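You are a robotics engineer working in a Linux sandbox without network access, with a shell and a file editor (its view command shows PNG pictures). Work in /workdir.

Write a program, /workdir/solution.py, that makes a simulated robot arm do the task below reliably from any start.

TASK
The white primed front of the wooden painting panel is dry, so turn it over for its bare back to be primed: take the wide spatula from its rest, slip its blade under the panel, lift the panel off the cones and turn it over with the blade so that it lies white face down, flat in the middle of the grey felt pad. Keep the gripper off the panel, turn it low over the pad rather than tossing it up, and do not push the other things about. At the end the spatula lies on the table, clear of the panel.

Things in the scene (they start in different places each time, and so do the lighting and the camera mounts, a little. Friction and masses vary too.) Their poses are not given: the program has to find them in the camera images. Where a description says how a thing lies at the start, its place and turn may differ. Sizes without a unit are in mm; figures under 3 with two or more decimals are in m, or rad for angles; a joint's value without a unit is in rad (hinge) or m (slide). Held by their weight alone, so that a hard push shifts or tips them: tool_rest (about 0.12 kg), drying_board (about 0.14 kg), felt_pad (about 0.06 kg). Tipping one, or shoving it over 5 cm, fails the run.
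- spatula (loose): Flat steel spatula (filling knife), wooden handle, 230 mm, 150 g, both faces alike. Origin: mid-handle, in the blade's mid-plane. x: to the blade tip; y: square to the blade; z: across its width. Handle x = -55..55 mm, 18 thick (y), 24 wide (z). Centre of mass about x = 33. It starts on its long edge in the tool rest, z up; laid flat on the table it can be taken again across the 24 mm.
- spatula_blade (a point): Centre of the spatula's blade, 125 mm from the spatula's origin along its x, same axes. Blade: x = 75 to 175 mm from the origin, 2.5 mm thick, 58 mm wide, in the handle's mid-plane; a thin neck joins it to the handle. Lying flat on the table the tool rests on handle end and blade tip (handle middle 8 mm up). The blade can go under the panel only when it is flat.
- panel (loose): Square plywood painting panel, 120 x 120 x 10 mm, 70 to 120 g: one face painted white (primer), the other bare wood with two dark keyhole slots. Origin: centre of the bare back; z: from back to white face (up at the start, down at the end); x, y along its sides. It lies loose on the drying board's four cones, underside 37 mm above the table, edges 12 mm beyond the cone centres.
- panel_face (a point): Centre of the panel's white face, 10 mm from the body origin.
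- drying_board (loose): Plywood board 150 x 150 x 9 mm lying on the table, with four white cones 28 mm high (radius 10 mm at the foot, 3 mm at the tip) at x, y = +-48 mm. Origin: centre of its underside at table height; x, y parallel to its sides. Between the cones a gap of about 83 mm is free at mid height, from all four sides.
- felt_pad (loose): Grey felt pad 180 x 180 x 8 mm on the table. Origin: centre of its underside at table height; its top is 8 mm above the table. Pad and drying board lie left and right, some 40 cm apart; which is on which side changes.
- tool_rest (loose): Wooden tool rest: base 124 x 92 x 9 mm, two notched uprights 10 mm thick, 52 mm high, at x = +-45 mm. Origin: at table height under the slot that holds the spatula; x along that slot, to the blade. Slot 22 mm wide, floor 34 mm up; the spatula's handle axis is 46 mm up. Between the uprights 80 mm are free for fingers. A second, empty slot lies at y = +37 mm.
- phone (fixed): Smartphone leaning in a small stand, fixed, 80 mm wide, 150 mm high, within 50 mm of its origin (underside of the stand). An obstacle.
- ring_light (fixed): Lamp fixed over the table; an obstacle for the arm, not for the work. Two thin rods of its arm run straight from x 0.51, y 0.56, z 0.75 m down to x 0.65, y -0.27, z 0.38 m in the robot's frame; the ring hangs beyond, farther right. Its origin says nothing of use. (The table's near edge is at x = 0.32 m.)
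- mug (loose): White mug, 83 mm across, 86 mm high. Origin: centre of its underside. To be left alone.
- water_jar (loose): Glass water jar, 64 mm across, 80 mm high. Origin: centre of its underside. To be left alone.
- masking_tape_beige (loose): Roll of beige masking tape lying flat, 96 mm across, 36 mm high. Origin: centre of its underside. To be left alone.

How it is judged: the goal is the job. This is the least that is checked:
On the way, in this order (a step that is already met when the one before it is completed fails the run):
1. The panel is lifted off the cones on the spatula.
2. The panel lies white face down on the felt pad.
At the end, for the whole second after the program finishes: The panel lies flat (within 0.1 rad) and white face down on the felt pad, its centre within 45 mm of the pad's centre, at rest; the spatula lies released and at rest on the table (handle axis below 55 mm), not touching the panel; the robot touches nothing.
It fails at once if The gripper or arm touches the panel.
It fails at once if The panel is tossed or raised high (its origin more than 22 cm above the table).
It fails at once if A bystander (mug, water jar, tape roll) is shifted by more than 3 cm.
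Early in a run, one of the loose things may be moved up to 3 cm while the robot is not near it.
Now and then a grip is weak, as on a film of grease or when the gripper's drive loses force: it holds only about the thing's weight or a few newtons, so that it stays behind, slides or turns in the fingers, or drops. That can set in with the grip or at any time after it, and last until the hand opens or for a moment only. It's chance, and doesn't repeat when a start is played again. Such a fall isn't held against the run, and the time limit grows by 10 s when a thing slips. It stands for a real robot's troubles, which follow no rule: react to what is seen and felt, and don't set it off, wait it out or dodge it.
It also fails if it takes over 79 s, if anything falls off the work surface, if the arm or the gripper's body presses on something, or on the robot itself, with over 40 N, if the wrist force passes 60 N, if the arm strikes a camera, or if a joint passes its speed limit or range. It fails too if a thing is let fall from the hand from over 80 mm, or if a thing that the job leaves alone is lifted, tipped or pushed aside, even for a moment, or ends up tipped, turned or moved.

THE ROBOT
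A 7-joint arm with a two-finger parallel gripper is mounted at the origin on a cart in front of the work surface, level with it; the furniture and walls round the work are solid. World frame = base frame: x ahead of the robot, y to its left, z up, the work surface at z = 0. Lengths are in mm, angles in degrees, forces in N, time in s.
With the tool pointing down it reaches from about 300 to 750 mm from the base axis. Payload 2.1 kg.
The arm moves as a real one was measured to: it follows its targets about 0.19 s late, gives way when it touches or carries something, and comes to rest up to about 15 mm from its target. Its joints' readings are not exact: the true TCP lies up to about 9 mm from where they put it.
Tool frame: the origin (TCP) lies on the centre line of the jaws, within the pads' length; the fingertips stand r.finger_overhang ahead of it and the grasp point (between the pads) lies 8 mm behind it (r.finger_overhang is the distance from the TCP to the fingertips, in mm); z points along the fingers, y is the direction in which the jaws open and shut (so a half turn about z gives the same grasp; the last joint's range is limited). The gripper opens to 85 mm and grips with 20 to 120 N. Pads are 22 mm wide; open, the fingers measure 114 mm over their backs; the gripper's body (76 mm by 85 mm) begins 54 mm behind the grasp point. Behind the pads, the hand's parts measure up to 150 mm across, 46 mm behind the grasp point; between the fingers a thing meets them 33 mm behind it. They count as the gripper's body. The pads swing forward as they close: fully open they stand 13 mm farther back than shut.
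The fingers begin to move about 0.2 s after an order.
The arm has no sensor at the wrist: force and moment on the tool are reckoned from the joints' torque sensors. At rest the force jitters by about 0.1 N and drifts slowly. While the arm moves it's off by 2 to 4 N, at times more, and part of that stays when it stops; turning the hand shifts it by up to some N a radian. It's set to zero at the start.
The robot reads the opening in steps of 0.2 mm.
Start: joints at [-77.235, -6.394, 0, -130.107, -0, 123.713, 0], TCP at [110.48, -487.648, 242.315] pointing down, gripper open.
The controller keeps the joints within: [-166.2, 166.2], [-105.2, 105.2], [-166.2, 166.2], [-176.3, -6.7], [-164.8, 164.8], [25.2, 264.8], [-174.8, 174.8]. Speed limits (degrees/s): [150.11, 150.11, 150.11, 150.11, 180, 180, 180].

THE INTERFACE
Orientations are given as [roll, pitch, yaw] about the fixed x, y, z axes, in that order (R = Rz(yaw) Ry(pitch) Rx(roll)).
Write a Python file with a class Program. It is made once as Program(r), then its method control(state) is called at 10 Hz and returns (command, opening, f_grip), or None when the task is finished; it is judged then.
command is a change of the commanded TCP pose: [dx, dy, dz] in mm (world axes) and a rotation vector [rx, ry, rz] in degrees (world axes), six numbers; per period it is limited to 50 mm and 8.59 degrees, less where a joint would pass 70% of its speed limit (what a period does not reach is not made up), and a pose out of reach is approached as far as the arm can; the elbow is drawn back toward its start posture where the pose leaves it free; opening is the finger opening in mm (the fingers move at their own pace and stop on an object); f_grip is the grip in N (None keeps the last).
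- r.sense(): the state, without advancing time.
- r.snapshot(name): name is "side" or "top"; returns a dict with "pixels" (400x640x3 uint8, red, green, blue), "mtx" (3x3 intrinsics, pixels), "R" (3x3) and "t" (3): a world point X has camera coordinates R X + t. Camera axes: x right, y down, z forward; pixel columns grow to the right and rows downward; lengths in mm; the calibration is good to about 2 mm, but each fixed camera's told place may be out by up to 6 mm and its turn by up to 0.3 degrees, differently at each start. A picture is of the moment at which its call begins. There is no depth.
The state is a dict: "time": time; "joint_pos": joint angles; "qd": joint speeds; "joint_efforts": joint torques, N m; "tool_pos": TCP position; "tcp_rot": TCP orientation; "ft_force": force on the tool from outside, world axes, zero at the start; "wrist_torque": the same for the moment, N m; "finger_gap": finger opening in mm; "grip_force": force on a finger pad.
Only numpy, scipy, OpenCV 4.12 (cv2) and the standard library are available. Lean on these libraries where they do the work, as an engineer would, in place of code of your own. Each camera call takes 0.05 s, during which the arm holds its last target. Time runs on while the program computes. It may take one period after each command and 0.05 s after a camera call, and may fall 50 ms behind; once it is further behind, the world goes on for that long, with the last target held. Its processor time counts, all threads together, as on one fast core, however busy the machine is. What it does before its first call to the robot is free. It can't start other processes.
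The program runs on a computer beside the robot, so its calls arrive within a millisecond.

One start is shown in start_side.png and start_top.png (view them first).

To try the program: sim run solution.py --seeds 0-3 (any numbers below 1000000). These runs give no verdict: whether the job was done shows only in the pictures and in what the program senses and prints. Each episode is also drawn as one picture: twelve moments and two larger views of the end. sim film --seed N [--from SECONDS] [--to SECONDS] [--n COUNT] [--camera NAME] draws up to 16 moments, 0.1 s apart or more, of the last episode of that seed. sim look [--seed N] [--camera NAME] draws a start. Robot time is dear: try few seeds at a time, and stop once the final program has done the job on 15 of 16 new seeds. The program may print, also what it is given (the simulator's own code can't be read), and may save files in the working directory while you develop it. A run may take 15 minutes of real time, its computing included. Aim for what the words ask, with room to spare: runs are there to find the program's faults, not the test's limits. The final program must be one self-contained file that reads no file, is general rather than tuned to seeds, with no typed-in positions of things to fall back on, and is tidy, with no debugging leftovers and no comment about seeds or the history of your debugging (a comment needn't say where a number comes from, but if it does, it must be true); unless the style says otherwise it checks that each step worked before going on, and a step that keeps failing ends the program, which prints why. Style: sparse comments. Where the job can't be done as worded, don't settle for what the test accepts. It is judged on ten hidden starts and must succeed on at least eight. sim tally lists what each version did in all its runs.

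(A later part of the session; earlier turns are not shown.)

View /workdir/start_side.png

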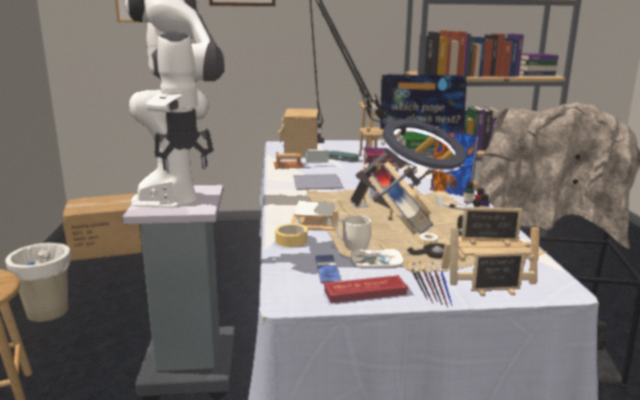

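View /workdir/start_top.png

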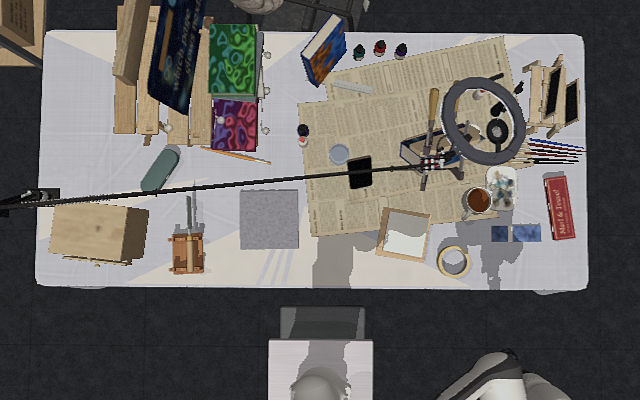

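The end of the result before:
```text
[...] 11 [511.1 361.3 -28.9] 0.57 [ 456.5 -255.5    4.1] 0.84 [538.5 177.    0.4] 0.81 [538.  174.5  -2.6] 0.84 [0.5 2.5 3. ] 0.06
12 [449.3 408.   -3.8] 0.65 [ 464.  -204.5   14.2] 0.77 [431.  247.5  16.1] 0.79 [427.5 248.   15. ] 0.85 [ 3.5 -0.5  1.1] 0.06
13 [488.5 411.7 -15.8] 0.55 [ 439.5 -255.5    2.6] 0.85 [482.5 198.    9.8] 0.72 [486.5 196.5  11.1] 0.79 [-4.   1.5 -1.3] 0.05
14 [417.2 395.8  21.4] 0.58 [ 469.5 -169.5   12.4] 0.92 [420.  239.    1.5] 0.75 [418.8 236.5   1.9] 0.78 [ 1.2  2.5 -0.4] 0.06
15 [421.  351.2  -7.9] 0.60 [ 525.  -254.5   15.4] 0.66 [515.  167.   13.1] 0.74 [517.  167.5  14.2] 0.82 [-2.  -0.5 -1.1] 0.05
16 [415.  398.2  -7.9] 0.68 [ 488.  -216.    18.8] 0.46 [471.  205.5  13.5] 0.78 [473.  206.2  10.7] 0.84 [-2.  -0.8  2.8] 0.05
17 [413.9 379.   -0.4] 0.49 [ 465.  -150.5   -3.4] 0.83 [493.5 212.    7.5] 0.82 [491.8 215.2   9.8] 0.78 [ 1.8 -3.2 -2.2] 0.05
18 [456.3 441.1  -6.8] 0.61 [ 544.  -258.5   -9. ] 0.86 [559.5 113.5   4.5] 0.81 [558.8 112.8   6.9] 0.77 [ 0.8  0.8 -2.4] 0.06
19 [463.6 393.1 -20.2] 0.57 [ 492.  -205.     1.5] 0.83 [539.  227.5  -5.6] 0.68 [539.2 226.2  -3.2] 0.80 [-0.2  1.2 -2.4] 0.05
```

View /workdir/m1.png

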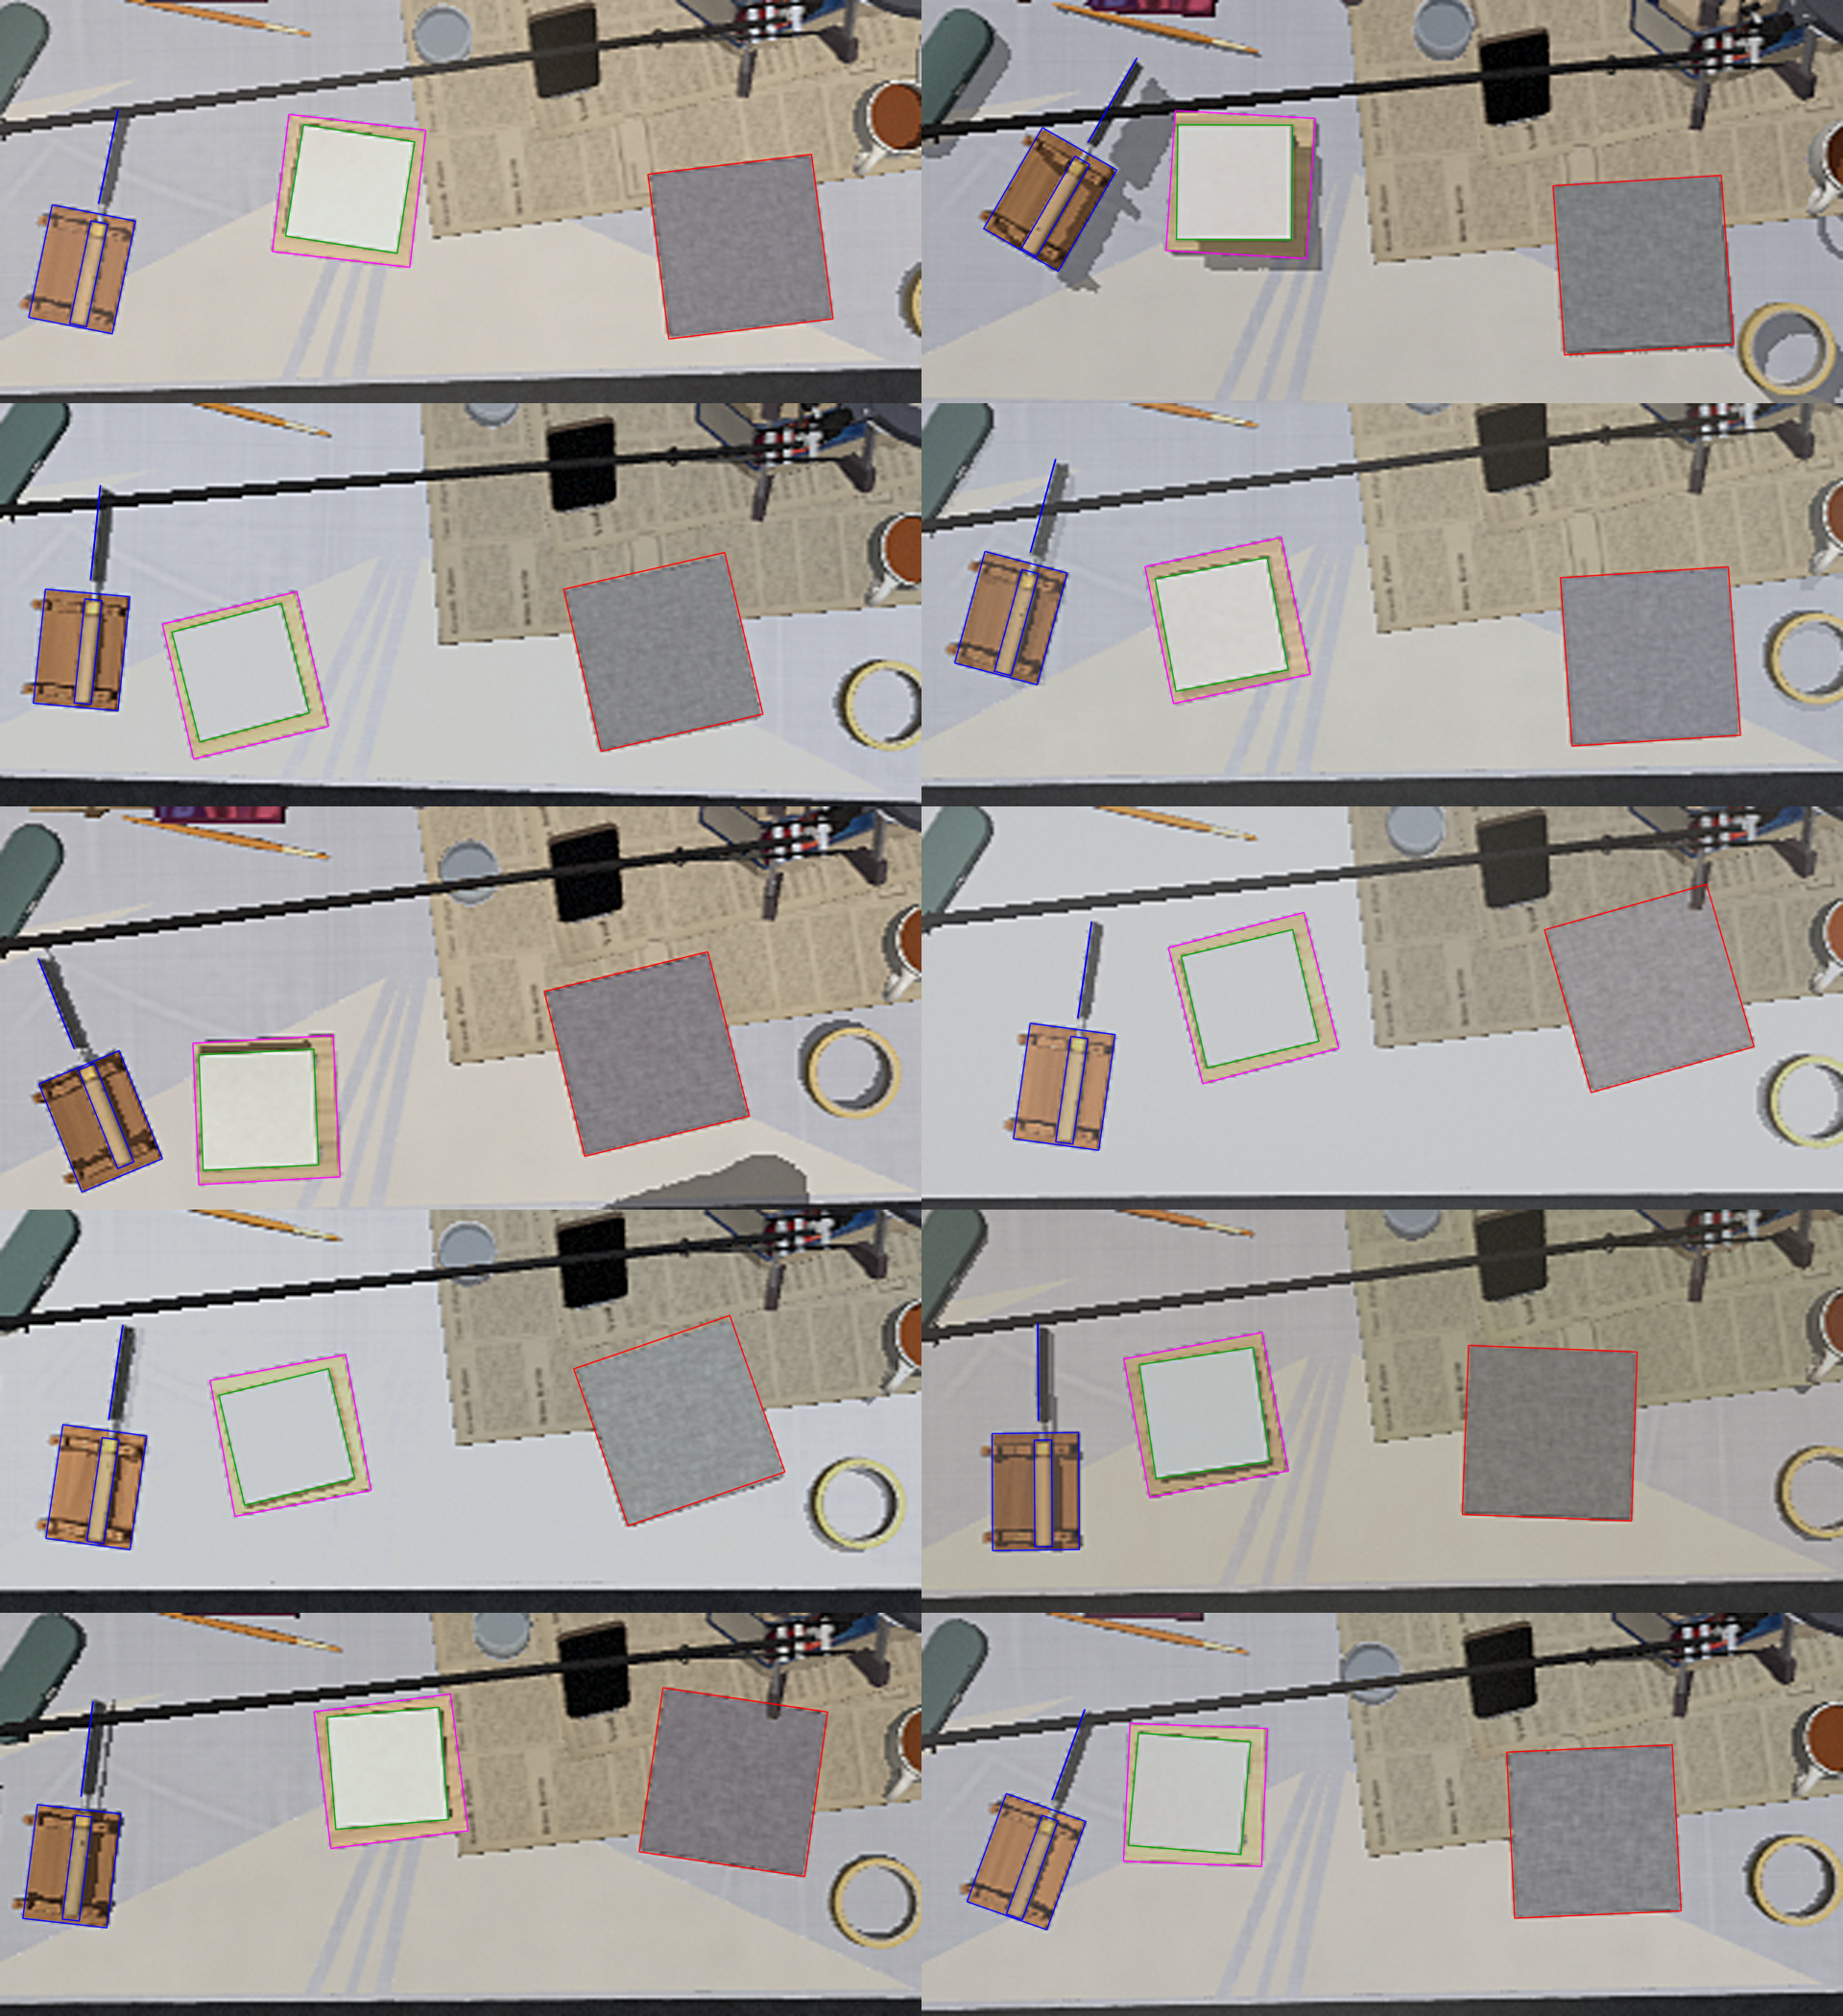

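```bash
cd /workdir; cat > mot.py <<'E'

def hand(yaw, roll=0.0):
    """The hand pointing down, its x axis at yaw, rolled about that axis."""
    return Rot.from_euler("xyz", [180 + roll, 0, yaw], degrees=True)

def ease(u):
    return u * u * (3 - 2 * u)

class Program:
    def __init__(self, r):
        self.r = r
        self.s = r.sense()
        self.pos = np.array(self.s['tool_pos']); self.rot = Rot.from_euler('xyz', self.s['tcp_rot'], degrees=True)
        self.cp, self.cr = self.pos.copy(), self.rot
        self.bp, self.br = np.zeros(3), np.zeros(3)
        self.hist = [(self.pos, self.rot)] * 4
        self.gain = 0; self.opening = 60; self.grip = 20
        self.job = self.run(); self.log = []; self.pics = []; self.tag = ''
    def control(self, s):
        self.s = s
        self.p = np.array(s['tool_pos']); self.R = Rot.from_euler('xyz', s['tcp_rot'], degrees=True)
        try: next(self.job)
        except StopIteration:
            import pickle, time
            pickle.dump((self.log, self.pics), open('/workdir/data/exp.pkl', 'wb'))
            return None
        p0, r0 = self.hist[-2]
        self.bp += self.gain * (p0 - self.p); self.br += self.gain * (r0 * self.R.inv()).as_rotvec()
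        self.hist.append((self.pos.copy(), self.rot))
        cp, cr = self.pos + self.bp, Rot.from_rotvec(self.br) * self.rot
        cmd = np.r_[cp - self.cp, (cr * self.cr.inv()).as_rotvec(degrees=True)]
        self.cp, self.cr = cp, cr
        self.log.append(dict(s, goal=self.pos.copy(), cp=cp, er=(self.rot*self.R.inv()).as_rotvec(degrees=True), op=self.opening, tag=self.tag))
        return cmd, self.opening, self.grip
    def wait(self, t):
        for _ in range(round(t * 10)): yield
    def move(self, pos, rot, T, polar=False):
        p0, r0 = self.pos.copy(), self.rot; pos = np.array(pos, float)
        rv = (rot * r0.inv()).as_rotvec(); n = round(T * 10)
        cyl = lambda p: np.array([np.hypot(p[0], p[1]), np.arctan2(p[1], p[0]), p[2]])
        for i in range(1, n + 1):
            u = ease(i / n)
            if polar:
                a, b, z = cyl(p0) + u * (cyl(pos) - cyl(p0)); self.pos = np.array([a * np.cos(b), a * np.sin(b), z])
            else: self.pos = p0 + u * (pos - p0)
            self.rot = Rot.from_rotvec(u * rv) * r0
            yield
    def snap(self):
        self.pics.append((self.tag, self.s, self.r.snapshot('top'), self.r.snapshot('side')))
    def run(self):
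        v = View(self.r.snapshot('top')); rest = find_rest(v)[0]; pad = find_pad(v)[0]; pan = find_panel(v)[0]
        print(rest, pad, pan)
        self.tag = 'swing'
        yield from self.move([380, 100, 200], hand(0), 2.4, True)
        yield from self.wait(1); self.snap()
        self.tag = 'over'; self.opening = 0
        yield from self.move([*rest[:2], 100], hand(rest[2]), 1.6)
        yield from self.wait(1)
        self.tag = 'int'; self.gain = .25
        yield from self.wait(1.5); self.snap()
        self.tag = 'touch'; self.gain = 0.0; f0 = self.s['ft_force'][2]
        while self.s['ft_force'][2] - f0 < 7 and self.pos[2] > 45:
            self.pos = self.pos - [0, 0, 2]; yield
        zt = self.p[2]; print('touch', self.p, self.pos)
        self.tag = 'up'; self.gain = .25
        yield from self.move([*rest[:2], zt + 10], self.rot, .5)
        self.opening = 55
        yield from self.wait(1)
        self.tag = 'down'
        yield from self.move([*rest[:2], zt - 18], self.rot, .8)
        yield from self.wait(1); self.gain = 0; self.snap()
        self.tag = 'close'
        while self.opening > 10:
            self.opening -= 2; yield
        self.grip = 80; self.opening = 0
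        yield from self.wait(.8)
        self.tag = 'lift'; self.gain = .25
        yield from self.move([*rest[:2], 130], self.rot, 1)
        yield from self.wait(.6); self.snap()
        self.tag = 'carry'; side = np.sign(pad[1]); y = (pad[1] + pan[1]) / 2
        yield from self.move([390, y, 130], hand(0), 1.5)
        yield from self.move([390, y, 55], hand(0, -side * 30), 1.2)
        yield from self.wait(.6); self.snap()
        self.tag = 'set'; self.gain = 0.0; f0 = self.s['ft_force'][2]
        while self.s['ft_force'][2] - f0 < 4 and self.pos[2] > 5:
            self.pos = self.pos - [0, 0, 2]; yield
        self.tag = 'rel'; self.pos = self.pos + [0, 0, 6]
        yield from self.wait(.5); self.snap()
        self.opening = 50
        yield from self.wait(.8); self.gain = .25
        yield from self.move(self.pos - self.rot.apply([0, 0, 70]), self.rot, .8)
        yield from self.move([330, y + side * 140, 130], hand(0), 1.2)
        yield from self.wait(.5); self.snap()
E
cat vis.py mot.py > exp.py; sim run exp.py --seeds 2
cat > dump.py <<'E'
import pickle,sys,numpy as np
np.set_printoptions(precision=1,suppress=True,linewidth=200,floatmode='fixed')
log,pics=pickle.load(open(sys.argv[1],'rb'))
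a,b=(float(x) for x in sys.argv[2:4]);k=int(sys.argv[4]) if len(sys.argv)>4 else 1
for s in log[::k]:
    if a<=s['time']<=b: print('%.1f'%s['time'],s['tag'],s['tool_pos'],'g',s['goal']-s['tool_pos'],'c',s['cp']-s['tool_pos'],'r',s['er'],'F',s['ft_force'],'M',(s['wrist_torque']*1000).astype(int),'%.0f %.1f %.0f'%(s['op'],s['finger_gap'],s['grip_force']))
E
python3 dump.py data/exp.pkl 2 16.5
```

```text
seed 2: ran (29.67 s, 0.12 s of it while the program computed)
  peaks (forces smoothed over 0.04 s; joint_speed as a share of its limit): {'wrist_N': 12.37, 'joint_speed': 0.4}
  printed:
    [429.92782593 446.06692505  -4.875     ] [457.   261.    14.25] [ 504.5   -153.5      1.875]
    touch [425.37465729 440.61756688  67.77263528] [429.92782593 446.06692505  46.        ]
seed 2 drawn, picture: /workdir/pics/film_23_2.png
1 run
2.1 swing [418.2 -21.1 205.7] g [-21.2  76.4  -2.7] c [-21.2  76.4  -2.7] r [-0.4 -1.6  9.0] F [ 0.3  0.7 -0.7] M [106 -52  -7] 60 60.0 0
2.2 swing [412.7  10.6 204.0] g [-22.2  63.8  -2.2] c [-22.2  63.8  -2.2] r [-0.3 -1.6  7.7] F [0.8 0.2 0.3] M [84  7 55] 60 60.0 0
2.3 swing [405.7  37.8 202.4] g [-20.7  50.6  -1.6] c [-20.7  50.6  -1.6] r [-0.1 -1.6  6.2] F [ 0.4  1.5 -0.7] M [103   0   9] 60 60.0 0
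2.4 swing [398.3  60.1 201.1] g [-17.0  37.0  -0.9] c [-17.0  37.0  -0.9] r [ 0.0 -1.5  4.5] F [-0.2  1.0  0.1] M [78 20 -8] 60 60.0 0
2.5 swing [391.3  77.3 200.0] g [-11.3  22.7  -0.0] c [-11.3  22.7  -0.0] r [ 0.2 -1.5  2.6] F [-0.2  0.6 -1.8] M [239   8   4] 60 60.0 0
2.6 swing [385.7  89.9 199.1] g [-5.7 10.1  0.9] c [-5.7 10.1  0.9] r [ 0.4 -1.4  0.8] F [-0.1  1.2  0.3] M [56 43  8] 60 60.0 0
2.7 swing [381.8  97.8 198.4] g [-1.8  2.2  1.6] c [-1.8  2.2  1.6] r [ 0.5 -1.3 -0.2] F [-0.7  0.9  0.4] M [ 66  44 -24] 60 60.0 0
2.8 swing [379.9 101.2 198.2] g [ 0.1 -1.2  1.8] c [ 0.1 -1.2  1.8] r [ 0.3 -1.2 -0.5] F [0.9 1.2 0.3] M [13 91 90] 60 60.0 0
2.9 swing [379.5 101.6 198.4] g [ 0.5 -1.6  1.6] c [ 0.5 -1.6  1.6] r [-0.0 -1.1 -0.5] F [ 0.2  0.6 -0.3] M [27 38 21] 60 60.0 0
3.0 swing [379.4 101.1 198.9] g [ 0.6 -1.1  1.1] c [ 0.6 -1.1  1.1] r [-0.4 -1.1 -0.3] F [ 0.5  0.5 -1.1] M [70 37 42] 60 60.0 0
3.1 swing [379.4 100.3 199.4] g [ 0.6 -0.3  0.6] c [ 0.6 -0.3  0.6] r [-0.5 -1.0 -0.3] F [ 0.3  0.1 -0.7] M [49 22 14] 60 60.0 0
3.2 swing [379.2 100.0 199.9] g [ 0.8 -0.0  0.1] c [ 0.8 -0.0  0.1] r [-0.5 -1.0 -0.2] F [ 0.6  0.3 -0.5] M [31 57 47] 60 60.0 0
3.3 swing [378.9 100.0 200.3] g [ 1.1 -0.0 -0.3] c [ 1.1 -0.0 -0.3] r [-0.5 -0.9 -0.2] F [ 0.6  0.2 -0.4] M [22 63 55] 60 60.0 0
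3.4 swing [378.5 100.1 200.6] g [ 1.5 -0.1 -0.6] c [ 1.5 -0.1 -0.6] r [-0.5 -0.9 -0.2] F [ 1.2  0.3 -0.0] M [ 3 69 83] 60 60.0 0
3.5 swing [378.3 100.0 201.0] g [ 1.7 -0.0 -1.0] c [ 1.7 -0.0 -1.0] r [-0.4 -0.8 -0.2] F [ 1.2  0.3 -0.0] M [-1 81 79] 60 60.0 0
3.6 over [378.0  99.9 201.3] g [ 2.5  4.0 -2.4] c [ 2.5  4.0 -2.4] r [-0.4 -0.8 -0.3] F [1.1 0.2 0.2] M [-5 75 82] 0 60.0 0
3.8 over [377.7  99.9 201.5] g [ 4.4 14.9 -5.8] c [ 4.4 14.9 -5.8] r [-0.4 -0.8 -0.4] F [ 0.9 -0.0  0.5] M [-44  77  83] 0 60.0 0
3.9 over [377.9 101.0 201.2] g [  6.7  31.0 -10.4] c [  6.7  31.0 -10.4] r [-0.4 -0.7 -0.6] F [ 0.6 -0.4  0.9] M [-93  69  43] 0 60.0 0
4.0 over [378.2 105.3 199.7] g [  9.6  48.7 -15.4] c [  9.6  48.7 -15.4] r [-0.4 -0.6 -0.8] F [ 0.2 -0.3  0.2] M [-63  35  -7] 0 46.8 0
4.1 over [378.4 114.6 196.3] g [ 13.2  65.6 -19.5] c [ 13.2  65.6 -19.5] r [-0.4 -0.4 -0.9] F [ 1.0 -0.5  1.2] M [-177   93   68] 0 31.7 0
4.2 over [379.3 129.8 191.5] g [ 16.5  79.7 -23.2] c [ 16.5  79.7 -23.2] r [-0.3 -0.2 -1.0] F [-1.1 -1.0  0.6] M [-104   39  -50] 0 16.8 0
4.3 over [381.4 150.9 185.9] g [ 18.9  89.8 -26.5] c [ 18.9  89.8 -26.5] r [-0.1  0.0 -1.2] F [ 0.2 -0.8  1.0] M [-110   86   20] 0 1.7 0
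4.4 over [384.4 176.6 179.4] g [ 20.6  96.4 -29.4] c [ 20.6  96.4 -29.4] r [ 0.1  0.2 -1.4] F [ 0.6 -0.5  0.7] M [-58  92  66] 0 0.0 0
4.5 over [387.9 205.3 172.0] g [ 21.8 100.0 -31.4] c [ 21.8 100.0 -31.4] r [ 0.3  0.4 -1.6] F [ 0.5 -0.0  0.3] M [  9 104  53] 0 0.0 0
4.6 over [391.7 235.8 164.0] g [ 22.4 100.8 -32.4] c [ 22.4 100.8 -32.4] r [ 0.5  0.5 -1.7] F [-0.6  0.8  0.7] M [-50  45 -47] 0 0.0 0
4.7 over [395.8 267.2 155.6] g [ 22.5  98.6 -32.4] c [ 22.5  98.6 -32.4] r [ 0.6  0.6 -1.8] F [ 0.0 -0.4  0.6] M [31 74  7] 0 0.0 0
4.8 over [400.2 298.7 146.9] g [ 21.9  93.3 -31.3] c [ 21.9  93.3 -31.3] r [ 0.6  0.5 -1.8] F [ 1.1 -0.0 -0.3] M [87 78 70] 0 0.0 0
4.9 over [404.3 330.2 138.1] g [ 21.1  84.0 -28.9] c [ 21.1  84.0 -28.9] r [ 0.4  0.4 -1.7] F [ 0.4 -0.1  0.2] M [41 55 28] 0 0.0 0
5.0 over [408.2 360.9 129.5] g [ 19.6  70.3 -25.2] c [ 19.6  70.3 -25.2] r [-0.1  0.3 -1.6] F [-0.3  1.0 -0.2] M [ 53  43 -11] 0 0.0 0
5.1 over [412.4 388.3 120.9] g [ 17.0  53.9 -19.7] c [ 17.0  53.9 -19.7] r [-0.6  0.3 -1.4] F [0.4 1.0 0.4] M [25 56 20] 0 0.0 0
5.2 over [416.4 411.2 112.5] g [ 13.6  34.8 -12.5] c [ 13.6  34.8 -12.5] r [-1.1  0.2 -1.0] F [-0.0  0.6  0.4] M [ 50  31 -12] 0 0.0 0
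5.3 over [419.5 428.4 105.1] g [10.4 17.7 -5.1] c [10.4 17.7 -5.1] r [-1.3  0.0 -0.8] F [-0.1  1.5 -0.1] M [ 45  20 -26] 0 0.0 0
5.4 over [421.8 439.2  99.6] g [8.1 6.8 0.4] c [8.1 6.8 0.4] r [-1.3 -0.2 -0.6] F [-1.2  1.7  0.1] M [  17   -8 -109] 0 0.0 0
5.5 over [424.2 444.0  96.6] g [5.7 2.0 3.4] c [5.7 2.0 3.4] r [-1.2 -0.2 -0.6] F [-0.5  0.6 -0.3] M [ 39   9 -40] 0 0.0 0
5.6 over [426.7 444.7  95.9] g [3.3 1.4 4.1] c [3.3 1.4 4.1] r [-1.0  0.0 -0.5] F [-1.0  1.1  0.3] M [-45  -3 -99] 0 0.0 0
5.7 over [428.8 444.1  96.2] g [1.1 2.0 3.8] c [1.1 2.0 3.8] r [-0.8  0.3 -0.5] F [-0.4  0.5  0.5] M [-47   6 -41] 0 0.0 0
5.8 over [430.4 443.6  96.1] g [-0.4  2.4  3.9] c [-0.4  2.4  3.9] r [-0.6  0.5 -0.4] F [-0.5  0.2  1.0] M [-70  12 -54] 0 0.0 0
5.9 over [431.0 443.4  95.7] g [-1.1  2.7  4.3] c [-1.1  2.7  4.3] r [-0.5  0.7 -0.3] F [-0.9  0.4  1.1] M [-73  28 -71] 0 0.0 0
6.0 over [431.0 443.5  95.2] g [-1.1  2.5  4.8] c [-1.1  2.5  4.8] r [-0.4  0.7 -0.2] F [-1.0  0.9  1.0] M [-101   17  -90] 0 0.0 0
6.1 over [430.9 443.8  94.8] g [-1.0  2.3  5.2] c [-1.0  2.3  5.2] r [-0.3  0.7 -0.0] F [-0.8  1.2  0.7] M [-91  26 -86] 0 0.0 0
6.2 over [430.9 444.0  94.4] g [-0.9  2.1  5.6] c [-0.9  2.1  5.6] r [-0.3  0.7  0.2] F [-0.3  1.2  0.7] M [-74  56 -42] 0 0.0 0
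6.3 int [430.9 444.2  94.1] g [-0.9  1.9  5.9] c [-1.2  2.3  7.3] r [-0.2  0.7  0.3] F [0.3 0.4 0.3] M [-16  68  20] 0 0.0 0
6.4 int [430.9 444.3  93.8] g [-1.0  1.7  6.2] c [-1.5  2.6  9.2] r [-0.2  0.7  0.4] F [0.3 0.2 0.2] M [ 0 67 22] 0 0.0 0
6.5 int [431.1 444.8  93.9] g [-1.2  1.3  6.1] c [-1.9  2.5 10.6] r [-0.2  0.6  0.4] F [-0.4  0.1 -0.2] M [ 26  38 -32] 0 0.0 0
6.6 int [431.2 445.4  94.5] g [-1.3  0.7  5.5] c [-2.4  2.1 11.5] r [-0.2  0.5  0.3] F [-0.5 -0.0 -0.3] M [ 26  27 -45] 0 0.0 0
6.7 int [431.3 446.1  95.4] g [-1.4 -0.0  4.6] c [-2.8  1.4 11.6] r [-0.2  0.4  0.3] F [-0.4  0.4 -0.4] M [ 36  40 -40] 0 0.0 0
6.8 int [431.4 446.8  96.5] g [-1.5 -0.7  3.5] c [-3.3  0.5 11.4] r [-0.1  0.2  0.2] F [ 0.6  0.2 -0.7] M [82 52 37] 0 0.0 0
6.9 int [431.4 447.3  97.4] g [-1.5 -1.2  2.6] c [-3.6 -0.3 11.1] r [-0.1  0.1  0.1] F [ 0.6  0.7 -0.1] M [15 61 24] 0 0.0 0
7.0 int [431.3 447.5  98.3] g [-1.4 -1.4  1.7] c [-3.9 -0.9 10.7] r [-0.0  0.0  0.0] F [ 0.1  0.7 -0.3] M [15 31 -7] 0 0.0 0
7.1 int [431.1 447.5  99.0] g [-1.2 -1.4  1.0] c [-4.0 -1.2 10.2] r [ 0.0 -0.0 -0.0] F [-0.2  0.3 -0.6] M [ 64   7 -18] 0 0.0 0
7.2 int [431.0 447.4  99.7] g [-1.0 -1.3  0.3] c [-4.1 -1.4  9.6] r [ 0.0 -0.0 -0.0] F [-0.5  0.9 -0.1] M [ -9  15 -51] 0 0.0 0
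7.3 int [430.9 447.3 100.3] g [-1.0 -1.2 -0.3] c [-4.3 -1.7  9.0] r [ 0.0 -0.0 -0.0] F [-1.0  0.7  0.1] M [  0 -12 -87] 0 0.0 0
7.4 int [431.0 447.2 100.6] g [-1.1 -1.2 -0.6] c [-4.7 -1.9  8.5] r [ 0.1 -0.0 -0.0] F [-0.9  1.3 -0.2] M [ -5  -6 -88] 0 0.0 0
7.5 int [431.0 447.2 100.8] g [-1.1 -1.2 -0.8] c [-5.0 -2.2  8.1] r [ 0.1 -0.0 -0.0] F [-1.0  1.3 -0.3] M [  4 -12 -82] 0 0.0 0
7.6 int [431.1 447.2 100.8] g [-1.1 -1.1 -0.8] c [-5.3 -2.4  7.9] r [ 0.1 -0.0 -0.0] F [-1.0  1.3 -0.3] M [  0 -14 -93] 0 0.0 0
7.7 int [431.0 447.1 100.7] g [-1.1 -1.0 -0.7] c [-5.6 -2.5  7.8] r [ 0.1 -0.0 -0.0] F [-0.9  1.1 -0.5] M [ 27 -12 -90] 0 0.0 0
7.8 touch [431.0 447.0 100.6] g [-1.1 -0.9 -2.6] c [-5.5 -2.5  6.0] r [ 0.1 -0.0 -0.0] F [-0.9  1.4 -0.6] M [ 20 -24 -95] 0 0.0 0
8.0 touch [430.9 446.9 100.4] g [-1.0 -0.9 -4.4] c [-5.4 -2.4  4.2] r [ 0.1 -0.1 -0.0] F [-0.8  1.0 -0.4] M [ 34  -3 -68] 0 0.0 0
8.1 touch [430.9 446.9 100.2] g [-1.0 -0.8 -6.2] c [-5.4 -2.4  2.3] r [ 0.2 -0.1 -0.0] F [-0.7  1.2 -0.0] M [-13   2 -72] 0 0.0 0
8.2 touch [430.9 446.6 100.0] g [-1.0 -0.6 -8.0] c [-5.4 -2.1  0.5] r [ 0.2 -0.1 -0.0] F [-0.7  1.0 -0.2] M [ 10  -5 -76] 0 0.0 0
8.3 touch [430.6 446.1  99.4] g [-0.7 -0.0 -9.4] c [-5.1 -1.6 -0.9] r [ 0.3 -0.1  0.0] F [-0.8  1.0  0.0] M [-15  -8 -79] 0 0.0 0
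8.4 touch [430.0 445.3  98.4] g [ -0.1   0.8 -10.4] c [-4.5 -0.8 -1.9] r [ 0.4 -0.2  0.0] F [-0.4  1.1 -0.0] M [-12  11 -45] 0 0.0 0
8.5 touch [429.2 444.5  97.4] g [  0.7   1.6 -11.4] c [-3.7  0.1 -2.9] r [ 0.5 -0.3  0.0] F [1.0 0.8 0.3] M [-16  74  55] 0 0.0 0
8.6 touch [428.5 443.6  96.4] g [  1.5   2.5 -12.4] c [-3.0  0.9 -3.8] r [ 0.6 -0.3  0.0] F [ 0.1  0.5 -0.5] M [51 23 -4] 0 0.0 0
8.7 touch [427.7 442.8  95.3] g [  2.2   3.3 -13.3] c [-2.3  1.8 -4.8] r [ 0.7 -0.4  0.0] F [0.2 0.8 0.1] M [-9 35 -1] 0 0.0 0
8.8 touch [427.1 442.0  94.3] g [  2.9   4.1 -14.3] c [-1.6  2.6 -5.8] r [ 0.9 -0.5  0.0] F [ 0.5  0.3 -0.5] M [66 35 24] 0 0.0 0
8.9 touch [426.5 441.3  93.0] g [  3.4   4.8 -15.0] c [-1.0  3.2 -6.5] r [ 1.0 -0.6  0.0] F [1.1 1.0 0.5] M [-42  81  72] 0 0.0 0
9.0 touch [426.0 440.8  91.4] g [  3.9   5.3 -15.4] c [-0.5  3.8 -6.8] r [ 1.1 -0.7  0.0] F [ 1.2  1.2 -0.1] M [10 64 76] 0 0.0 0
9.1 touch [425.5 440.2  89.5] g [  4.4   5.8 -15.5] c [-0.1  4.3 -7.0] r [ 1.2 -0.8  0.0] F [-0.0  1.6  0.4] M [-42  21 -19] 0 0.0 0
9.2 touch [425.3 440.0  87.5] g [  4.6   6.0 -15.5] c [ 0.1  4.5 -7.0] r [ 1.3 -0.9  0.0] F [-0.1  0.1  0.3] M [25 13 -6] 0 0.0 0
9.3 touch [425.3 440.0  85.5] g [  4.6   6.0 -15.5] c [ 0.2  4.5 -6.9] r [ 1.3 -0.9  0.0] F [ 0.3  0.3 -0.1] M [52 20 13] 0 0.0 0
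9.4 touch [425.3 440.1  83.4] g [  4.6   6.0 -15.4] c [ 0.2  4.4 -6.9] r [ 1.3 -0.9  0.0] F [-0.4  1.1  1.0] M [-61   9 -45] 0 0.0 0
9.5 touch [425.3 440.1  81.4] g [  4.6   5.9 -15.4] c [ 0.1  4.4 -6.8] r [ 1.3 -0.9  0.0] F [-0.4  0.3  0.9] M [-22   5 -36] 0 0.0 0
9.6 touch [425.3 440.2  79.3] g [  4.6   5.9 -15.3] c [ 0.1  4.4 -6.8] r [ 1.3 -0.9 -0.0] F [-1.2  0.0  1.0] M [-31 -17 -80] 0 0.0 0
9.7 touch [425.4 440.2  77.3] g [  4.6   5.9 -15.3] c [ 0.1  4.3 -6.8] r [ 1.3 -0.9 -0.0] F [-0.4  1.0  1.3] M [-87  13 -41] 0 0.0 0
9.8 touch [425.3 440.2  75.4] g [  4.6   5.9 -15.4] c [ 0.1  4.3 -6.8] r [ 1.3 -0.9 -0.0] F [-0.5  0.9  0.9] M [-50   4 -44] 0 0.0 0
9.9 touch [425.3 440.2  73.4] g [  4.6   5.8 -15.4] c [ 0.1  4.3 -6.9] r [ 1.3 -0.9 -0.0] F [-0.3  0.9 -0.3] M [ 34   2 -30] 0 0.0 0
10.0 touch [425.3 440.2  71.4] g [  4.6   5.8 -15.4] c [ 0.2  4.3 -6.9] r [ 1.3 -0.9 -0.0] F [ 0.0 -0.1 -0.1] M [60  7 -2] 0 0.0 0
10.1 touch [425.3 440.3  69.4] g [  4.6   5.8 -15.4] c [ 0.2  4.3 -6.9] r [ 1.3 -0.9 -0.0] F [-0.1  0.8 -0.3] M [ 45  -1 -15] 0 0.0 0
10.2 touch [425.4 440.5  67.8] g [  4.6   5.6 -15.8] c [ 0.1  4.1 -7.3] r [ 1.2 -0.9 -0.0] F [-1.7 -0.8  6.1] M [-271  477   -5] 0 0.0 3
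10.3 touch [425.4 440.6  67.8] g [  4.6   5.5 -17.8] c [ 0.1  3.9 -9.3] r [ 1.2 -0.9  0.0] F [-1.2 -1.1  4.9] M [-337  357   -3] 0 0.0 3
10.4 touch [425.4 440.6  67.8] g [  4.6   5.5 -19.8] c [  0.1   3.9 -11.3] r [ 1.2 -0.9  0.0] F [-1.3 -1.2  5.6] M [-341  412   -3] 0 0.0 3
10.5 touch [425.4 440.6  67.8] g [  4.6   5.5 -21.8] c [  0.1   3.9 -13.3] r [ 1.2 -0.9  0.0] F [-1.5 -1.4  6.2] M [-374  472   -4] 0 0.0 3
10.6 up [425.4 440.6  67.8] g [  4.6   5.4 -18.5] c [  1.2   5.3 -14.9] r [ 1.2 -0.9  0.0] F [-1.7 -1.7  7.0] M [-442  528   -9] 0 0.0 4
10.7 up [425.4 440.7  67.7] g [  4.5   5.4 -10.6] c [  2.4   6.6 -12.4] r [ 1.2 -0.9  0.0] F [-2.0 -1.8  8.3] M [-583  664    0] 0 0.0 4
10.8 up [425.5 440.9  67.7] g [ 4.5  5.1 -1.1] c [ 3.4  7.6 -7.6] r [ 1.2 -0.8  0.0] F [-3.0 -3.2 10.4] M [-924  965   21] 0 0.0 5
10.9 up [425.5 441.1  67.8] g [4.4 4.9 6.7] c [ 4.4  8.6 -2.4] r [ 1.1 -0.8  0.0] F [-3.9 -4.2 10.6] M [-1100  1126    -5] 0 0.0 6
11.0 up [425.7 441.4  68.0] g [4.3 4.6 9.8] c [5.4 9.5 0.3] r [ 1.0 -0.8  0.0] F [-3.4 -4.3  8.4] M [-1029  1127    16] 0 0.0 4
11.1 up [425.8 442.1  68.4] g [4.1 4.0 9.4] c [6.2 9.8 1.4] r [ 0.9 -0.8  0.0] F [-2.0 -3.1  4.5] M [-720  689   37] 55 0.0 2
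11.2 up [428.4 444.8  68.9] g [1.5 1.3 8.8] c [4.0 7.5 3.1] r [ 0.3 -0.3 -0.0] F [ 0.2  0.6 -0.2] M [43 22 -1] 55 0.0 0
11.3 up [430.4 446.4  69.5] g [-0.5 -0.4  8.3] c [1.9 5.7 4.6] r [-0.1  0.1 -0.0] F [-0.5  1.0  1.1] M [-76  12 -41] 55 0.0 0
11.4 up [431.4 447.2  69.9] g [-1.5 -1.1  7.9] c [0.6 4.7 6.2] r [-0.3  0.2 -0.0] F [-0.9 -0.3  0.6] M [  4  -4 -67] 55 13.2 0
11.5 up [431.6 447.4  70.0] g [-1.7 -1.3  7.8] c [-0.1  4.1  8.1] r [-0.4  0.3 -0.0] F [-1.1 -0.3  0.5] M [ -3  -3 -75] 55 28.4 0
11.6 up [431.6 447.4  70.0] g [-1.7 -1.4  7.8] c [-0.5  3.8 10.0] r [-0.4  0.3 -0.0] F [-1.1 -0.1  0.2] M [  7  -8 -89] 55 43.3 0
11.7 up [431.5 447.6  70.0] g [-1.6 -1.5  7.7] c [-0.8  3.2 11.9] r [-0.4  0.3 -0.0] F [-1.2 -0.4  0.0] M [ 27   1 -86] 55 54.9 0
11.8 up [431.6 447.9  70.7] g [-1.7 -1.8  7.1] c [-1.3  2.5 13.0] r [-0.4  0.3 -0.0] F [-0.1 -0.1  0.3] M [-8 44 -9] 55 55.1 0
11.9 up [432.0 448.4  72.1] g [-2.0 -2.3  5.7] c [-2.2  1.4 13.1] r [-0.5  0.4 -0.0] F [-0.1  0.2  0.3] M [-21  50 -18] 55 55.1 0
12.0 up [432.5 448.9  73.9] g [-2.6 -2.9  3.9] c [-3.3  0.2 12.2] r [-0.6  0.6 -0.0] F [0.2 0.4 0.4] M [-26  62  -2] 55 55.1 0
12.1 down [433.0 449.5  75.7] g [-3.1 -3.4  0.8] c [-4.6 -1.2  9.7] r [-0.7  0.7 -0.0] F [ 0.6 -0.2 -0.9] M [82 62 45] 55 55.1 0
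12.2 down [433.4 449.8  77.1] g [-3.5 -3.8 -3.7] c [-5.9 -2.5  5.3] r [-0.8  0.8  0.0] F [ 0.1  0.8 -1.1] M [68 27 -6] 55 55.1 0
12.3 down [433.3 449.6  77.7] g [-3.4 -3.5 -8.8] c [-6.6 -3.2 -0.1] r [-0.8  0.8  0.0] F [ 0.3  0.5 -0.7] M [62 44 14] 55 55.1 0
12.4 down [432.7 448.9  77.4] g [ -2.8  -2.8 -13.6] c [-6.8 -3.2 -5.9] r [-0.6  0.6  0.0] F [ 0.5  0.8 -0.2] M [ 9 67 26] 55 55.1 0
12.5 down [432.0 448.1  76.9] g [ -2.1  -2.0 -18.2] c [ -6.6  -2.9 -12.5] r [-0.5  0.5  0.0] F [ 0.3  0.7 -0.2] M [16 35 12] 55 55.1 0
12.6 down [430.8 446.7  75.1] g [ -0.8  -0.7 -21.0] c [ -5.5  -1.7 -18.1] r [-0.3  0.3  0.0] F [0.0 0.9 0.1] M [  7  35 -18] 55 55.1 0
12.7 down [428.9 444.9  71.1] g [  1.0   1.2 -20.1] c [ -3.4   0.5 -20.4] r [0.0 0.0 0.0] F [-0.6  0.3  1.4] M [-68  30 -42] 55 55.1 0
12.8 down [426.9 442.9  65.0] g [  3.0   3.2 -15.2] c [ -0.7   3.2 -18.2] r [ 0.4 -0.4  0.0] F [-0.0  2.0  0.7] M [-97  26 -28] 55 55.1 0
12.9 down [424.7 440.7  57.9] g [ 5.2  5.4 -8.1] c [  2.8   6.8 -12.8] r [ 0.9 -0.8  0.0] F [-0.5  1.3  0.4] M [-55  17 -47] 55 55.1 0
13.0 down [423.7 439.7  51.4] g [ 6.2  6.4 -1.6] c [ 5.4  9.4 -6.7] r [ 1.1 -1.1 -0.0] F [-0.2  1.2 -0.4] M [ -9  13 -32] 55 55.1 0
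13.1 down [423.8 439.8  46.8] g [6.1 6.3 3.0] c [ 6.8 10.8 -1.4] r [ 1.0 -1.0 -0.0] F [ 0.4  0.4 -0.2] M [12 37 20] 55 55.1 0
13.2 down [424.6 440.6  44.4] g [5.3 5.5 5.3] c [ 7.4 11.4  2.3] r [ 0.8 -0.9 -0.0] F [-0.8  0.2  0.7] M [-29  -7 -72] 55 55.1 0
13.3 down [425.7 441.7  44.1] g [4.2 4.3 5.6] c [ 7.3 11.4  4.0] r [ 0.6 -0.6 -0.0] F [-0.7  0.7  0.3] M [-17   6 -61] 55 55.1 0
13.4 down [427.1 443.1  45.1] g [2.9 3.0 4.7] c [ 6.7 10.7  4.3] r [ 0.3 -0.4  0.0] F [-0.4 -0.3  0.1] M [ 39   6 -31] 55 55.1 0
13.5 down [428.5 444.6  46.3] g [1.5 1.5 3.4] c [5.6 9.6 3.9] r [ 0.1 -0.2  0.0] F [-1.2  0.1 -0.3] M [ 44 -31 -96] 55 55.1 0
13.6 down [429.6 445.8  47.5] g [0.3 0.3 2.2] c [4.5 8.5 3.2] r [ 0.0 -0.0  0.0] F [-0.9  0.4 -0.4] M [ 59 -17 -76] 55 55.1 0
13.7 down [430.5 446.7  48.5] g [-0.6 -0.6  1.3] c [3.5 7.4 2.6] r [-0.1  0.1  0.0] F [ 0.8  0.9 -0.7] M [47 49 41] 55 55.1 0
13.8 down [431.0 447.3  49.1] g [-1.1 -1.2  0.7] c [2.7 6.6 2.2] r [-0.1  0.1 -0.0] F [ 0.5  0.7 -1.2] M [95 30 23] 55 55.1 0
13.9 close [431.2 447.5  49.3] g [-1.3 -1.4  0.5] c [2.5 6.3 2.0] r [-0.2  0.1 -0.0] F [ 0.7  0.4 -1.2] M [101  52  38] 53 55.1 0
14.1 close [431.2 447.5  49.3] g [-1.3 -1.4  0.5] c [2.5 6.3 2.0] r [-0.2  0.2 -0.0] F [ 0.7  0.4 -1.3] M [109  48  45] 51 55.1 0
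14.2 close [431.3 447.5  49.3] g [-1.3 -1.4  0.5] c [2.5 6.3 2.0] r [-0.2  0.2 -0.0] F [ 0.8  0.4 -1.3] M [106  53  58] 49 55.1 0
14.3 close [431.3 447.5  49.3] g [-1.3 -1.4  0.5] c [2.5 6.3 2.0] r [-0.2  0.2 -0.0] F [ 0.8  0.5 -1.4] M [108  50  46] 47 53.0 0
14.4 close [431.3 447.5  49.3] g [-1.3 -1.4  0.5] c [2.5 6.3 2.0] r [-0.2  0.2 -0.0] F [ 0.8  0.5 -1.2] M [98 49 49] 45 50.9 0
14.5 close [431.3 447.5  49.3] g [-1.3 -1.4  0.5] c [2.5 6.3 2.0] r [-0.2  0.2 -0.0] F [ 0.8  0.6 -1.2] M [85 56 53] 43 49.1 0
14.6 close [431.3 447.5  49.3] g [-1.3 -1.4  0.5] c [2.5 6.3 2.0] r [-0.2  0.2 -0.0] F [ 0.8  0.6 -1.2] M [89 51 47] 41 47.0 0
14.7 close [431.3 447.5  49.3] g [-1.3 -1.4  0.5] c [2.5 6.3 2.0] r [-0.2  0.2 -0.0] F [ 0.8  0.7 -1.3] M [82 61 53] 39 44.9 0
14.8 close [431.3 447.5  49.3] g [-1.3 -1.4  0.5] c [2.5 6.3 2.0] r [-0.2  0.2 -0.0] F [ 0.8  0.7 -1.2] M [88 54 53] 37 43.1 0
14.9 close [431.3 447.5  49.3] g [-1.3 -1.4  0.5] c [2.5 6.3 2.0] r [-0.2  0.2 -0.0] F [ 0.8  0.6 -1.2] M [87 58 55] 35 41.0 0
15.0 close [431.3 447.5  49.3] g [-1.3 -1.4  0.5] c [2.5 6.3 2.0] r [-0.2  0.1 -0.0] F [ 0.8  0.7 -1.3] M [93 44 48] 33 38.9 0
15.1 close [431.3 447.5  49.3] g [-1.3 -1.4  0.5] c [2.5 6.3 2.0] r [-0.2  0.1 -0.0] F [ 0.7  0.8 -1.2] M [82 56 42] 31 37.1 0
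15.2 close [431.3 447.5  49.3] g [-1.3 -1.4  0.5] c [2.5 6.3 2.0] r [-0.2  0.1 -0.0] F [ 0.6  0.8 -1.2] M [91 41 36] 29 35.0 0
15.3 close [431.3 447.5  49.3] g [-1.3 -1.4  0.5] c [2.5 6.3 2.0] r [-0.2  0.1 -0.0] F [ 0.7  0.8 -1.3] M [93 44 39] 27 32.9 0
15.4 close [431.4 447.3  49.3] g [-1.5 -1.3  0.5] c [2.3 6.5 2.0] r [-0.1  0.2 -0.0] F [ 0.9  1.1 -0.8] M [41 58 46] 25 31.0 0
15.5 close [431.6 447.2  49.3] g [-1.7 -1.1  0.5] c [2.1 6.6 2.0] r [-0.1  0.2  0.0] F [0.5 0.7 0.1] M [-119  140   40] 23 29.0 0
15.6 close [431.7 447.1  49.3] g [-1.8 -1.1  0.5] c [2.1 6.7 2.0] r [-0.1  0.2  0.0] F [0.1 0.7 0.2] M [-183  134   18] 21 26.9 0
15.7 close [432.0 446.9  49.3] g [-2.1 -0.8  0.4] c [1.8 6.9 1.9] r [-0.1  0.2  0.0] F [ 0.4  0.9 -0.1] M [-134  129   24] 19 25.0 0
15.8 close [432.2 446.6  49.3] g [-2.3 -0.6  0.5] c [1.5 7.2 1.9] r [-0.1  0.2  0.0] F [-0.4 -0.2 -0.3] M [-278  167  -13] 17 23.0 1
15.9 close [432.4 446.5  49.3] g [-2.5 -0.4  0.4] c [1.4 7.3 1.9] r [-0.1  0.2  0.0] F [-1.3 -0.1  0.2] M [-477  285  -34] 15 21.1 1
16.0 close [432.6 446.3  49.3] g [-2.6 -0.3  0.4] c [1.2 7.5 1.9] r [-0.1  0.2  0.0] F [-1.5 -0.1  0.7] M [-549  288  -60] 13 19.0 1
16.1 close [432.6 446.4  49.4] g [-2.7 -0.3  0.4] c [1.1 7.4 1.9] r [-0.1  0.2  0.0] F [-1.0  0.3  1.8] M [-461   86  -67] 11 17.6 20
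16.2 close [432.6 446.4  49.4] g [-2.7 -0.3  0.4] c [1.1 7.4 1.9] r [-0.1  0.2  0.0] F [-1.0  0.3  1.4] M [-450   84  -68] 9 17.6 20
16.3 close [432.6 446.4  49.4] g [-2.7 -0.3  0.4] c [1.1 7.4 1.9] r [-0.1  0.2  0.0] F [-1.0  0.2  1.5] M [-435   93  -61] 0 17.6 20
16.4 close [432.7 446.7  49.7] g [-2.8 -0.6  0.1] c [1.1 7.1 1.6] r [-0.2  0.2  0.0] F [-0.1  0.8 -0.2] M [-279 -156  -83] 0 16.1 78
16.5 close [432.7 446.7  49.7] g [-2.8 -0.6  0.1] c [1.1 7.1 1.6] r [-0.1  0.2  0.0] F [-0.2  1.1 -0.4] M [-250  -18  -61] 0 16.1 78
```

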